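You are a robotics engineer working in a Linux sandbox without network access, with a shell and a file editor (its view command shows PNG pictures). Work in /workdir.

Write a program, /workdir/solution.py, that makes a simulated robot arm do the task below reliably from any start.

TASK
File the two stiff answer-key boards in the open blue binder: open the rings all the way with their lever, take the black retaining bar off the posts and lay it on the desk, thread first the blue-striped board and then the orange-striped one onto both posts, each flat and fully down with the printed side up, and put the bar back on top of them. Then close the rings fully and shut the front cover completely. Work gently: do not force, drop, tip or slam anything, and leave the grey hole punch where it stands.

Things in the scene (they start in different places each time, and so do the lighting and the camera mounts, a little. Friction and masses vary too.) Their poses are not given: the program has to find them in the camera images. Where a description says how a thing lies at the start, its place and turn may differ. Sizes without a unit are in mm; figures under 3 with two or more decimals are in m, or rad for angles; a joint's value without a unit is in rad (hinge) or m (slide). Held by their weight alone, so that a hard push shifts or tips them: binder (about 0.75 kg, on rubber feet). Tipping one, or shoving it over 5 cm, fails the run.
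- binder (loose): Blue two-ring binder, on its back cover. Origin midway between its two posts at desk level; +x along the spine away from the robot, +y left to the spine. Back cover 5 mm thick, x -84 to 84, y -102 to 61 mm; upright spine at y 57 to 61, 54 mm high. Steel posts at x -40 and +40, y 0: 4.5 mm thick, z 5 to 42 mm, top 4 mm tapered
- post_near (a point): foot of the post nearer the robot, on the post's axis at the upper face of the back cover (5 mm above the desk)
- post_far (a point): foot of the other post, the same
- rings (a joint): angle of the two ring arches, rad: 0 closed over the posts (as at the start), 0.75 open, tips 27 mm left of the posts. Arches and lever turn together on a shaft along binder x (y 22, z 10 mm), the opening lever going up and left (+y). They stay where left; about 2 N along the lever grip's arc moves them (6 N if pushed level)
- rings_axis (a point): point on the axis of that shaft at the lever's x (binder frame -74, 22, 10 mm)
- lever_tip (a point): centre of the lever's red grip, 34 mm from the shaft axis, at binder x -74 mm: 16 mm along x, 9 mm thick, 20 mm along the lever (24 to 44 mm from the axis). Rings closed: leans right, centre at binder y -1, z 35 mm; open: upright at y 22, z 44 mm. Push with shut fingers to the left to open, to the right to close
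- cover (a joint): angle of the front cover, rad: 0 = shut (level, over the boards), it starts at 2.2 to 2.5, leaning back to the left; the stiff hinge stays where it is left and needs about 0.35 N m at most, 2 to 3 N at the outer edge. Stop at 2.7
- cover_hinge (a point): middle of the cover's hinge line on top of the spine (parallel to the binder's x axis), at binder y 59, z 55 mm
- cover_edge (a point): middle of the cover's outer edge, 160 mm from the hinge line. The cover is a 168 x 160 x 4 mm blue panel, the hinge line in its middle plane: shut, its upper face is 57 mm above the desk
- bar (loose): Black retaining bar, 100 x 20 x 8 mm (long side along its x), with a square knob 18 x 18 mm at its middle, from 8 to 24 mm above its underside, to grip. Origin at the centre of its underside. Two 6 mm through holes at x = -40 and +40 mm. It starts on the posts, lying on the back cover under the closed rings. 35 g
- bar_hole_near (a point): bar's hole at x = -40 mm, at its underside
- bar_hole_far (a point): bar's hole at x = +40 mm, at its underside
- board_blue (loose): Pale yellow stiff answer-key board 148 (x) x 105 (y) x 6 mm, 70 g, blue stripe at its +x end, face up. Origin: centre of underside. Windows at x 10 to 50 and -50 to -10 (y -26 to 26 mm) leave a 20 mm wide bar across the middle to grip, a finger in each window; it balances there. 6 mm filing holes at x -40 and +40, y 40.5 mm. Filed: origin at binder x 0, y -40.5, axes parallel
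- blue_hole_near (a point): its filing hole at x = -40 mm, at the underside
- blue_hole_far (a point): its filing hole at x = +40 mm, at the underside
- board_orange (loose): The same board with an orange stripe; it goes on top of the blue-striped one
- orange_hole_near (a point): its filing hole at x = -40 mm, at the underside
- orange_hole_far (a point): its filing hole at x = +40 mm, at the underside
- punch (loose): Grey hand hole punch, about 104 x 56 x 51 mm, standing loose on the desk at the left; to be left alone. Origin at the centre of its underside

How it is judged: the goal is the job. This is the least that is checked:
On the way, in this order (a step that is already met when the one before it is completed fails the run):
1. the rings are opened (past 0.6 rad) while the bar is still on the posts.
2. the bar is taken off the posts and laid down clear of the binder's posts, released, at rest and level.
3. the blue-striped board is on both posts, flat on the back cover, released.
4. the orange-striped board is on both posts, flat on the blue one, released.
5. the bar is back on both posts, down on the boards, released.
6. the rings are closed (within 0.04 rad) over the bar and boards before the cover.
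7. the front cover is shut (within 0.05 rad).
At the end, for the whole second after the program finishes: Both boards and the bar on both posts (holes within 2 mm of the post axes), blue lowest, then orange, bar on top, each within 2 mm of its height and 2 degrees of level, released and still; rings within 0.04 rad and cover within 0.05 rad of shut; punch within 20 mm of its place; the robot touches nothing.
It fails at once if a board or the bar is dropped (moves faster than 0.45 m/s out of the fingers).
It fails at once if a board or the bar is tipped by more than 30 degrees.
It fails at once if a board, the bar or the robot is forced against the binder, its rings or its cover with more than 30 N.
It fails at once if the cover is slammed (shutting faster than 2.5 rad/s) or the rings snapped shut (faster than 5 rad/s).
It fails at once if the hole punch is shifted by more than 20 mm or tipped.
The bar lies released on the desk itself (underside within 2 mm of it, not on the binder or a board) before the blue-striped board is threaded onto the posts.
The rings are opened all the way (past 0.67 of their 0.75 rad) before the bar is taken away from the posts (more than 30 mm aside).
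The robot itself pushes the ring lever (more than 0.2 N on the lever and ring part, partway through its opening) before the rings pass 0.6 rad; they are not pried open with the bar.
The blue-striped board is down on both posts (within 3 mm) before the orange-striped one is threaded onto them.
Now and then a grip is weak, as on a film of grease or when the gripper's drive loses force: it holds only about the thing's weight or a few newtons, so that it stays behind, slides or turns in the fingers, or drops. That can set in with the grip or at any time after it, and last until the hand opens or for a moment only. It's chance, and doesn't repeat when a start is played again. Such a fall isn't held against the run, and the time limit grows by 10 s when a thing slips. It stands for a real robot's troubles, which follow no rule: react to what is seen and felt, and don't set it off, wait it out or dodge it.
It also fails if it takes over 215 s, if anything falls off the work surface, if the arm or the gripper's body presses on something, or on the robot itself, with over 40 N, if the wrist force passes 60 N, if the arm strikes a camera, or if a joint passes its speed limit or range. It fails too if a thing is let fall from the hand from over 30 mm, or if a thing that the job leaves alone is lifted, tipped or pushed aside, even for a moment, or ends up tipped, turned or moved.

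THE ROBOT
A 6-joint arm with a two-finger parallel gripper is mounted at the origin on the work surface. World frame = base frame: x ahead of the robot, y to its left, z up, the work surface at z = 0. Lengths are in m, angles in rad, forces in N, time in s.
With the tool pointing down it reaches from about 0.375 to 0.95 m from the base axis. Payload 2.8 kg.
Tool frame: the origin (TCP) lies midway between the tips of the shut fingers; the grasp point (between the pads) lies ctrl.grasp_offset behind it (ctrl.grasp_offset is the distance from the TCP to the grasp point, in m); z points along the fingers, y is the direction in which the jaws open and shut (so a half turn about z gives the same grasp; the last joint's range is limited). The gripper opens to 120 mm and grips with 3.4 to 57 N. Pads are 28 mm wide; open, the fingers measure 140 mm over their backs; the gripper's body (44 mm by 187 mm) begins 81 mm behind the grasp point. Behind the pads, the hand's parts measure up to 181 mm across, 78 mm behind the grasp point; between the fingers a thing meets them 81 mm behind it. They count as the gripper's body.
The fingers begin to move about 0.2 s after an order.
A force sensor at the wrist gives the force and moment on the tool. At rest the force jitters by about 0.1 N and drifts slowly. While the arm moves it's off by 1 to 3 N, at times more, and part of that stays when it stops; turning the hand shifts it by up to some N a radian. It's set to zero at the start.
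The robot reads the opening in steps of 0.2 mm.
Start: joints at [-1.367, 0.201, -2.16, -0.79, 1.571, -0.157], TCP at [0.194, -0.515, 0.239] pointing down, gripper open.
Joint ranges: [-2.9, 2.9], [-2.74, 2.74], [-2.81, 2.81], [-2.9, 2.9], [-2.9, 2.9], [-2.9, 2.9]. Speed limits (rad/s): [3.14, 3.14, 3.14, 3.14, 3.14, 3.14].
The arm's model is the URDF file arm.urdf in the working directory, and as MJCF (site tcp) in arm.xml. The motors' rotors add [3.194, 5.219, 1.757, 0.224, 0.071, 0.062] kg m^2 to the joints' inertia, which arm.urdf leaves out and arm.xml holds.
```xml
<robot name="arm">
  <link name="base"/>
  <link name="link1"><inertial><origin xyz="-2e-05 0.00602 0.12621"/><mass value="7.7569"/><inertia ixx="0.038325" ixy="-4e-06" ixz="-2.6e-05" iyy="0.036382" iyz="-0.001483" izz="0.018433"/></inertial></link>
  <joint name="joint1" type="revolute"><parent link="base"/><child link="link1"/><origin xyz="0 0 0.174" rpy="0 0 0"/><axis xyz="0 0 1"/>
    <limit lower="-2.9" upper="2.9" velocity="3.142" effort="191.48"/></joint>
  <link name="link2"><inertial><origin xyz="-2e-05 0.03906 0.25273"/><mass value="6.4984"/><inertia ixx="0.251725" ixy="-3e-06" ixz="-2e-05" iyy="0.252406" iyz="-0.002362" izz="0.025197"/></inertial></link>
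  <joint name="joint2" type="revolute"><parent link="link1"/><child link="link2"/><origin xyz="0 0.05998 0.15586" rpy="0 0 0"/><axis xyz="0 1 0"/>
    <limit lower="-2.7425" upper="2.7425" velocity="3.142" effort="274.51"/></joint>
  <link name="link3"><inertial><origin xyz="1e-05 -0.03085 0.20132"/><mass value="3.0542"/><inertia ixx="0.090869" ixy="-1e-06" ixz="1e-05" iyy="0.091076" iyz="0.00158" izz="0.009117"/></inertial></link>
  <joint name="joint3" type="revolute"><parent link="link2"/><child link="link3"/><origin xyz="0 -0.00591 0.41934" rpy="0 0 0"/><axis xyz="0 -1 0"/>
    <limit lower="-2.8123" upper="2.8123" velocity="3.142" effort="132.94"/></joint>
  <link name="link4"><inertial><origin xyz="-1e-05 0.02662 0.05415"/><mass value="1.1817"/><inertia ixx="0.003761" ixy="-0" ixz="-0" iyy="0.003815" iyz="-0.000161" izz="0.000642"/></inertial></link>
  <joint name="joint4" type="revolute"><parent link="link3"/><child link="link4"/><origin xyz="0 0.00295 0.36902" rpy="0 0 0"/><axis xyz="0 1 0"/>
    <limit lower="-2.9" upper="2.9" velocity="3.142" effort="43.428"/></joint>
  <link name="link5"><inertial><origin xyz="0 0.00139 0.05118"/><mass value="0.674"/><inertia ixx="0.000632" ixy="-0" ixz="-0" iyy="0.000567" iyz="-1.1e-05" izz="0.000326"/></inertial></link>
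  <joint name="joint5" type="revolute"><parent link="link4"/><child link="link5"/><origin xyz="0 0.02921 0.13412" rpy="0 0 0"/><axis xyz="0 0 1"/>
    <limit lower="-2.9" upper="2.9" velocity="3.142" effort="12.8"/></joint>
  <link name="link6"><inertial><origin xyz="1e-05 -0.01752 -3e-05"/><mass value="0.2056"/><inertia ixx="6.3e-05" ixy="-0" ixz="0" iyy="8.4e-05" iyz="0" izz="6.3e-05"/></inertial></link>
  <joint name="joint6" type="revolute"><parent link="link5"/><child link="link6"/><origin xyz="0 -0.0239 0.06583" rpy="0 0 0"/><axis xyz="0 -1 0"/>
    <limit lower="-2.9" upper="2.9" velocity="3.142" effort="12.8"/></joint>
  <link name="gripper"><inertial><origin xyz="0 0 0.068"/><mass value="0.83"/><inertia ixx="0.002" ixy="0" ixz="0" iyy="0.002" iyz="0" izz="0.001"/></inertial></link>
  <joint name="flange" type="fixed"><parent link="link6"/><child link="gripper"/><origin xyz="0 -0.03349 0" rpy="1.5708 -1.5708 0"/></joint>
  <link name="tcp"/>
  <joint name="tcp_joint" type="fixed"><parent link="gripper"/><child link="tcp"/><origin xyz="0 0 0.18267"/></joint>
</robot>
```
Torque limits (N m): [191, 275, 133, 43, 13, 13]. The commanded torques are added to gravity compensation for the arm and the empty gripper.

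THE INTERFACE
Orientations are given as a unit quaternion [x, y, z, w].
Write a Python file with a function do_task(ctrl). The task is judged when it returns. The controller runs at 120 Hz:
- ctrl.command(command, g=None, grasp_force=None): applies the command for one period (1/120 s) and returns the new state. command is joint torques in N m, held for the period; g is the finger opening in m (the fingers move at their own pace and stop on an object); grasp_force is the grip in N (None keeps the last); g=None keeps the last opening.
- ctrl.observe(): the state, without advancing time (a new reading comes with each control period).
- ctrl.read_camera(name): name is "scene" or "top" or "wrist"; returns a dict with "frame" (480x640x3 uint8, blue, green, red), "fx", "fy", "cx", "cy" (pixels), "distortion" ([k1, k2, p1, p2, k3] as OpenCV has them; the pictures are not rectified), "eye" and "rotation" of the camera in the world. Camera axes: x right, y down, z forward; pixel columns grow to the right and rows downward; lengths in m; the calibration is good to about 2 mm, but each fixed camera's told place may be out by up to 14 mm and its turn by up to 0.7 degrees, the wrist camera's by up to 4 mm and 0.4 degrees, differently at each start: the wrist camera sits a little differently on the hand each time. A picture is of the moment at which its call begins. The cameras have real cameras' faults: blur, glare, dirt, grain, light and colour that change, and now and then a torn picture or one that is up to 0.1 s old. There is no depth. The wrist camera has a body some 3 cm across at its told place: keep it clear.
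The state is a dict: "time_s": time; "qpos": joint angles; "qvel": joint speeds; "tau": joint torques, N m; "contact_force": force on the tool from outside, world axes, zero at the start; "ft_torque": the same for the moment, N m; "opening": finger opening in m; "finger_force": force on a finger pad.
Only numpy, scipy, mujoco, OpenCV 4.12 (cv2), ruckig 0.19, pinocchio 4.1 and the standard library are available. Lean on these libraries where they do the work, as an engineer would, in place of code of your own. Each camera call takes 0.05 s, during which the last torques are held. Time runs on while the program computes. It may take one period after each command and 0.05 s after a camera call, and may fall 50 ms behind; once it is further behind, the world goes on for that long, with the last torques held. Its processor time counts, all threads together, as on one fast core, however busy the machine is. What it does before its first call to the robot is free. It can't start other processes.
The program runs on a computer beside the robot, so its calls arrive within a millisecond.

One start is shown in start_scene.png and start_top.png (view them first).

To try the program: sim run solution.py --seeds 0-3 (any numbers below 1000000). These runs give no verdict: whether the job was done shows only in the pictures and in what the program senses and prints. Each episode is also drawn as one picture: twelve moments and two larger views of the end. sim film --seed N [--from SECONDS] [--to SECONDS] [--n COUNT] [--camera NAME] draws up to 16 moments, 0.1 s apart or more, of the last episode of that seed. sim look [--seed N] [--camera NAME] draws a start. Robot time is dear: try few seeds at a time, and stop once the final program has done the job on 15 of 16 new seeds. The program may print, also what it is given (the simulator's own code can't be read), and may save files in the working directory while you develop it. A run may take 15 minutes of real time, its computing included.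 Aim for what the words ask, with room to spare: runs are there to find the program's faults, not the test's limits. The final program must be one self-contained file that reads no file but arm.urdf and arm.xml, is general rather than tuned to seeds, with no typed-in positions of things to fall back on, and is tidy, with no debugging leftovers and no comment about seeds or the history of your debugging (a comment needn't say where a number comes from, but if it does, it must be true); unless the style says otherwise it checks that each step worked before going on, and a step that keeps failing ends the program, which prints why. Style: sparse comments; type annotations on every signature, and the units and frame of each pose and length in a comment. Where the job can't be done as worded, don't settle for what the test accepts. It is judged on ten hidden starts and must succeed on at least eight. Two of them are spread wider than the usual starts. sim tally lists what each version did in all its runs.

```bash
cd /workdir; ls -la; cat arm.xml; sim --help; nproc; python3 -c "import sys; print(sys.version)"
```

View /workdir/start_scene.png

View /workdir/start_top.png

```text
total 904
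drwxr-xr-x  3 agent agent   4096 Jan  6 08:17 .
drwxr-xr-x 23 root  root    4096 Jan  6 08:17 ..
-rw-r--r--  1 agent agent   3051 Jan  1  1970 arm.urdf
-rw-r--r--  1 agent agent   2091 Jan  1  1970 arm.xml
drwxr-xr-x  2 agent agent   4096 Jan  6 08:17 pics
-rw-r--r--  1 agent agent 589452 Jan  1  1970 start_scene.png
-rw-r--r--  1 agent agent 312325 Jan  1  1970 start_top.png
<mujoco model="arm">
  <compiler angle="radian" eulerseq="XYZ"/>
  <worldbody>
    <body name="link1" pos="0 0 0.174" euler="0 0 0">
      <joint name="joint1" axis="0 0 1" range="-2.9 2.9" armature="3.19"/>
      <inertial pos="-2e-05 0.00602 0.12621" mass="7.7569" fullinertia="0.038325 0.036382 0.018433 -4e-06 -2.6e-05 -0.001483"/>
      <body name="link2" pos="0 0.05998 0.15586" euler="0 0 0">
        <joint name="joint2" axis="0 1 0" range="-2.7425 2.7425" armature="5.22"/>
        <inertial pos="-2e-05 0.03906 0.25273" mass="6.4984" fullinertia="0.251725 0.252406 0.025197 -3e-06 -2e-05 -0.002362"/>
        <body name="link3" pos="0 -0.00591 0.41934" euler="0 0 0">
          <joint name="joint3" axis="0 -1 0" range="-2.8123 2.8123" armature="1.76"/>
          <inertial pos="1e-05 -0.03085 0.20132" mass="3.0542" fullinertia="0.090869 0.091076 0.009117 -1e-06 1e-05 0.00158"/>
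          <body name="link4" pos="0 0.00295 0.36902" euler="0 0 0">
            <joint name="joint4" axis="0 1 0" range="-2.9 2.9" armature="0.224"/>
            <inertial pos="-1e-05 0.02662 0.05415" mass="1.1817" fullinertia="0.003761 0.003815 0.000642 -0 -0 -0.000161"/>
            <body name="link5" pos="0 0.02921 0.13412" euler="0 0 0">
              <joint name="joint5" axis="0 0 1" range="-2.9 2.9" armature="0.0714"/>
              <inertial pos="0 0.00139 0.05118" mass="0.674" fullinertia="0.000632 0.000567 0.000326 -0 -0 -1.1e-05"/>
              <body name="link6" pos="0 -0.0239 0.06583" euler="0 0 0">
                <joint name="joint6" axis="0 -1 0" range="-2.9 2.9" armature="0.0624"/>
                <inertial pos="1e-05 -0.01752 -3e-05" mass="0.2056" fullinertia="6.3e-05 8.4e-05 6.3e-05 -0 0 0"/>
                <body name="gripper" pos="0 -0.03349 0" euler="1.5708 -1.5708 0">
                  <inertial pos="0 0 0.068" mass="0.83" diaginertia="0.002 0.002 0.001"/>
                  <site name="tcp" pos="0 0 0.18267"/>
                </body>
              </body>
            </body>
          </body>
        </body>
      </body>
    </body>
  </worldbody>
</mujoco>usage: sim [-h] {run,look,film,tally} ...

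positional arguments:
  {run,look,film,tally}

options:
  -h, --help            show this help message and exit
4
3.13.15 (main, Aug  5 2026, 12:25:43) [GCC 15.3.0]
```

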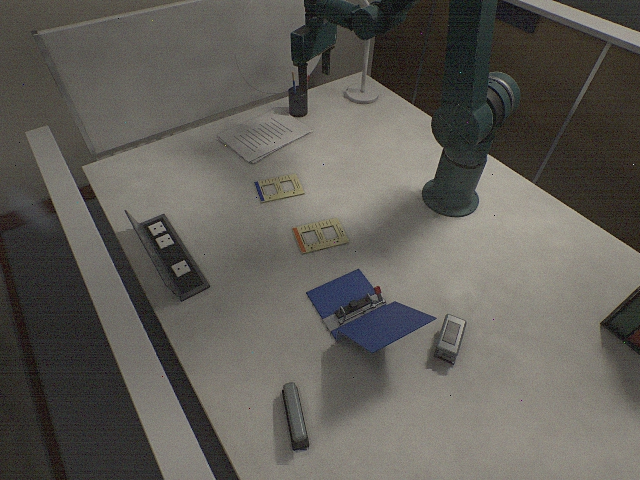

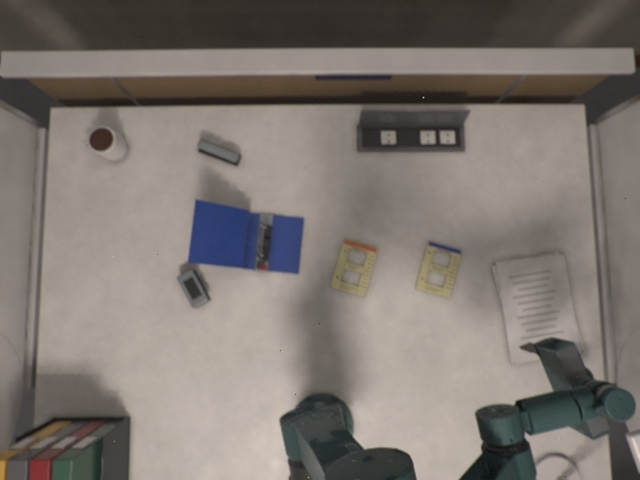

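```bash
cd /workdir; sim run -h; sim look -h; sim film -h; sim tally; sim look --seed 1 --camera wrist; for s in 1 2 3 4 5 6; do sim look --seed $s --camera top; done; ls pics; python3 -c "import cv2,mujoco,pinocchio,ruckig,scipy;print(mujoco.__version__)"; python3 -c "import matplotlib"
```

```text
usage: sim run [-h] [--seeds SEEDS] [--film] program

positional arguments:
  program

options:
  -h, --help     show this help message and exit
  --seeds SEEDS
  --film
usage: sim look [-h] [--seed SEED] [--camera CAMERA]

options:
  -h, --help       show this help message and exit
  --seed SEED
  --camera CAMERA
usage: sim film [-h] [--seed SEED] [--from START] [--to STOP] [--n N]
                [--camera CAMERA]

options:
  -h, --help       show this help message and exit
  --seed SEED
  --from START
  --to STOP
  --n N
  --camera CAMERA
no runs yet
picture: /workdir/pics/look_1.png
picture: /workdir/pics/look_2.png
picture: /workdir/pics/look_3.png
picture: /workdir/pics/look_4.png
picture: /workdir/pics/look_5.png
picture: /workdir/pics/look_6.png
picture: /workdir/pics/look_7.png
look_1.png
look_2.png
look_3.png
look_4.png
look_5.png
look_6.png
look_7.png
3.10.0
Traceback (most recent call last):
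  File "<string>", line 1, in <module>
    import matplotlib
ModuleNotFoundError: No module named 'matplotlib'
```

```bash
cd /workdir; python3 -c "
import cv2,numpy as np
I=[cv2.imread(f'pics/look_{i}.png') for i in range(2,8)]
print(I[0].shape)
cv2.imwrite('m.png',np.vstack([np.hstack(I[:3]),np.hstack(I[3:])]))"
```

View /workdir/m.png

View /workdir/pics/look_1.png

```text
(480, 640, 3)
```

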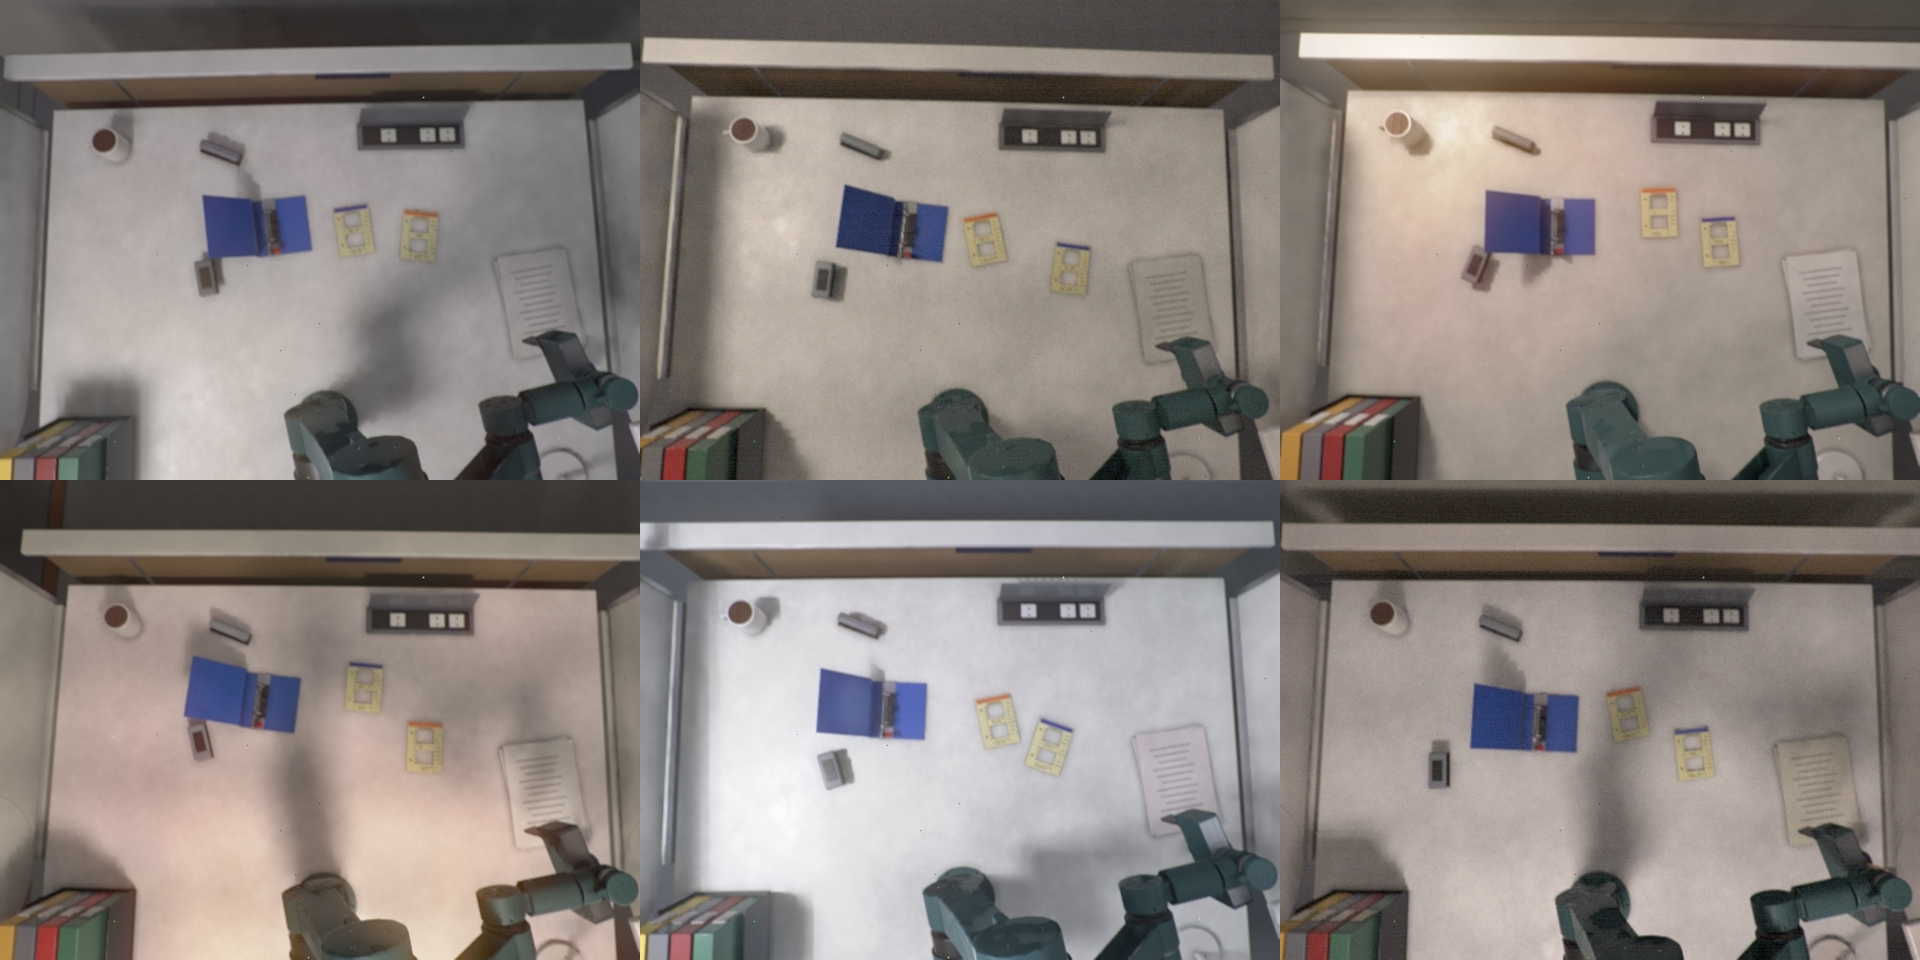

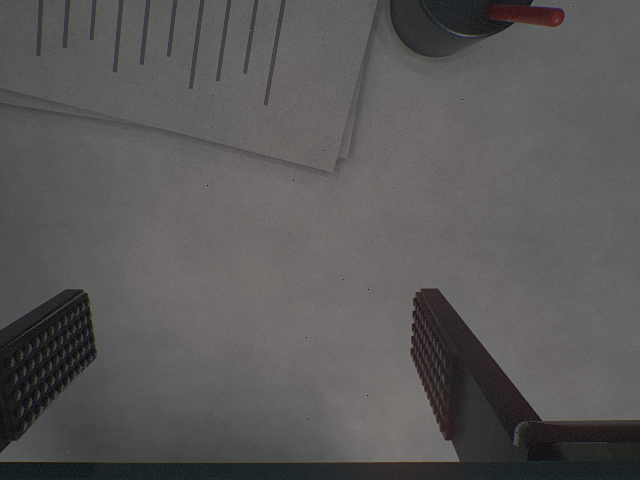

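```bash
cd /workdir; mkdir -p d; cat > p0.py <<'E'
import numpy as np, mujoco, cv2, pickle
from scipy.spatial.transform import Rotation as Rot
np.set_printoptions(precision=4,suppress=True,linewidth=150)
m=mujoco.MjModel.from_xml_path('arm.xml'); d=mujoco.MjData(m)
def fk(q):
    d.qpos[:]=q; mujoco.mj_kinematics(m,d); mujoco.mj_comPos(m,d)
    J=np.zeros((6,6)); mujoco.mj_jacSite(m,d,J[:3],J[3:],0)
    return d.site_xpos[0].copy(), d.site_xmat[0].reshape(3,3).copy(),J
def do_task(ctrl):
    s=ctrl.observe(); print(s, ctrl.grasp_offset, [a for a in dir(ctrl) if a[0]!='_'])
    p,R,J=fk(s['qpos']); print(p,R)
    for n in ('scene','top','wrist'):
        c=ctrl.read_camera(n); print(n,{k:v for k,v in c.items() if k!='frame'})
    print(R.T@(np.array(c['eye'])-p)); r=np.array(c['rotation']); print(R.T@(r if r.size==9 else Rot.from_quat(r).as_matrix()))
    for j in range(6):
      for sg in (1,-1):
        q0=np.array(ctrl.observe()['qpos'])
        for k in range(120):
            t=np.zeros(6); t[j]=sg*k*[.1,.1,.06,.02,.01,.01][j]
            s=ctrl.command(t)
            if abs(s['qpos'][j]-q0[j])>0.002: break
        print(j,t[j],np.array(s['qpos'])-q0)
        for k in range(20): s=ctrl.command(-np.array([60,60,30,5,1.5,1.5])*np.array(s['qvel']))
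    for k in range(4): s=ctrl.command(np.zeros(6)); print(s)
E
sim run p0.py --seeds 0
```

```text
seed 0: ran (15.17 s)
  peaks (forces smoothed over 0.04 s; joint_speed as a share of its limit): {'wrist_N': 0.57, 'joint_speed': 0.04}
  printed:
    {'time_s': 0.0, 'qpos': array([-1.3674,  0.2054, -2.1665, -0.7863,  1.5708, -0.1574]), 'qvel': array([ 0.0005, -0.0003, -0.0009, -0.0004, -0.0008, -0.    ]), 'tau': array([  0.0135, -23.3153,  14.9126,  -3.5923,  -0.0031,   0.0066]), 'contact_force': array([0., 0., 0.]), 'ft_torque': array([-0.0001, -0.0009,  0.0005]), 'finger_force': 0.0, 'opening': 0.12000000000000001} 0.0115 ['MotionError', 'command', 'grasp_offset', 'observe', 'read_camera']
    [ 0.1933 -0.5102  0.2324] [[ 0.353  -0.9356 -0.003 ]
     [-0.9355 -0.353   0.0146]
     [-0.0147 -0.0023 -0.9999]]
    scene {'fx': 412.8933333333333, 'fy': 412.8933333333333, 'cx': 319.5, 'cy': 239.5, 'distortion': array([-0.,  0.,  0.,  0.,  0.]), 'eye': array([0.9404, 0.5466, 0.9397]), 'rotation': array([ 0.3114,  0.8865, -0.3204, -0.1202])}
    top {'fx': 433.78, 'fy': 433.28, 'cx': 318.95, 'cy': 238.38, 'distortion': array([-0.0547,  0.0615,  0.0004,  0.0008, -0.0205]), 'eye': array([0.4191, 0.0058, 1.2647]), 'rotation': array([-0.7018,  0.7109, -0.033 ,  0.0316])}
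    wrist {'fx': 461.42, 'fy': 461.4, 'cx': 320.74, 'cy': 245.12, 'distortion': array([ 0.0055, -0.0467, -0.0002, -0.0003,  0.0321]), 'eye': array([ 0.1986, -0.5879,  0.3939]), 'rotation': array([-0.1781,  0.9743,  0.1356, -0.0237])}
    [ 0.0722  0.0221 -0.1627]
    [[ 0.0006 -0.966  -0.2585]
     [ 1.      0.0005  0.0005]
     [-0.0003 -0.2585  0.966 ]]
    0 11.9 [-0.      0.0001 -0.0001  0.0001 -0.      0.    ]
    0 -11.9 [ 0.  0.  0. -0.  0. -0.]
    1 11.9 [ 0.  0.  0. -0. -0. -0.]
    1 -11.9 [ 0. -0.  0. -0. -0.  0.]
    2 7.14 [ 0.  0. -0. -0. -0.  0.]
    2 -7.14 [-0. -0. -0. -0. -0. -0.]
    3 2.38 [ 0. -0.  0. -0.  0.  0.]
    3 -2.38 [-0. -0. -0.  0.  0.  0.]
    4 1.19 [-0.      0.     -0.      0.      0.0006 -0.    ]
    4 -1.19 [ 0.      0.      0.     -0.     -0.0006  0.    ]
    5 1.0 [ 0.     -0.      0.      0.      0.      0.0024]
    5 -1.0 [-0.     -0.      0.     -0.     -0.     -0.0024]
    {'time_s': 13.8417, 'qpos': array([-1.3674,  0.2056, -2.1667, -0.7861,  1.5708, -0.1574]), 'qvel': array([-0.    , -0.0001,  0.0007,  0.0002, -0.0009,  0.0004]), 'tau': array([ -0.0251, -23.6578,  15.389 ,  -3.8558,   0.0004,   0.0275]), 'contact_force': array([ 0.0467,  0.1402, -0.4241]), 'ft_torque': array([ 0.0115, -0.0114,  0.0093]), 'finger_force': 0.0, 'opening': 0.12000000000000001}
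    {'time_s': 13.85, 'qpos': array([-1.3674,  0.2056, -2.1667, -0.7861,  1.5708, -0.1574]), 'qvel': array([-0.0009, -0.0003, -0.0001,  0.0005, -0.0006,  0.0003]), 'tau': array([ -0.0052, -23.6449,  15.3402,  -3.8661,  -0.0375,  -0.0125]), 'contact_force': array([ 0.0563,  0.1336, -0.3894]), 'ft_torque': array([0.0106, 0.0095, 0.0029]), 'finger_force': 0.0, 'opening': 0.12000000000000001}
    {'time_s': 13.8583, 'qpos': array([-1.3674,  0.2056, -2.1667, -0.7861,  1.5708, -0.1574]), 'qvel': array([ 0.0008,  0.0003,  0.0009, -0.0001,  0.001 , -0.0004]), 'tau': array([ -0.0018, -23.6534,  15.3758,  -3.8947,  -0.001 ,  -0.0084]), 'contact_force': array([-0.0279,  0.098 , -0.4034]), 'ft_torque': array([ 0.0128, -0.0008,  0.002 ]), 'finger_force': 0.0, 'opening': 0.12000000000000001}
    {'time_s': 13.8667, 'qpos': array([-1.3674,  0.2056, -2.1667, -0.7861,  1.5708, -0.1574]), 'qvel': array([-0.0008, -0.0003,  0.0016, -0.0001, -0.0005, -0.0005]), 'tau': array([  0.0052, -23.6519,  15.3486,  -3.8918,  -0.0073,  -0.0153]), 'contact_force': array([ 0.0193,  0.1217, -0.3122]), 'ft_torque': array([ 0.0087, -0.0086, -0.0025]), 'finger_force': 0.0, 'opening': 0.12000000000000001}
seed 0 drawn, picture: /workdir/pics/film_1_0.png
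1 run
```

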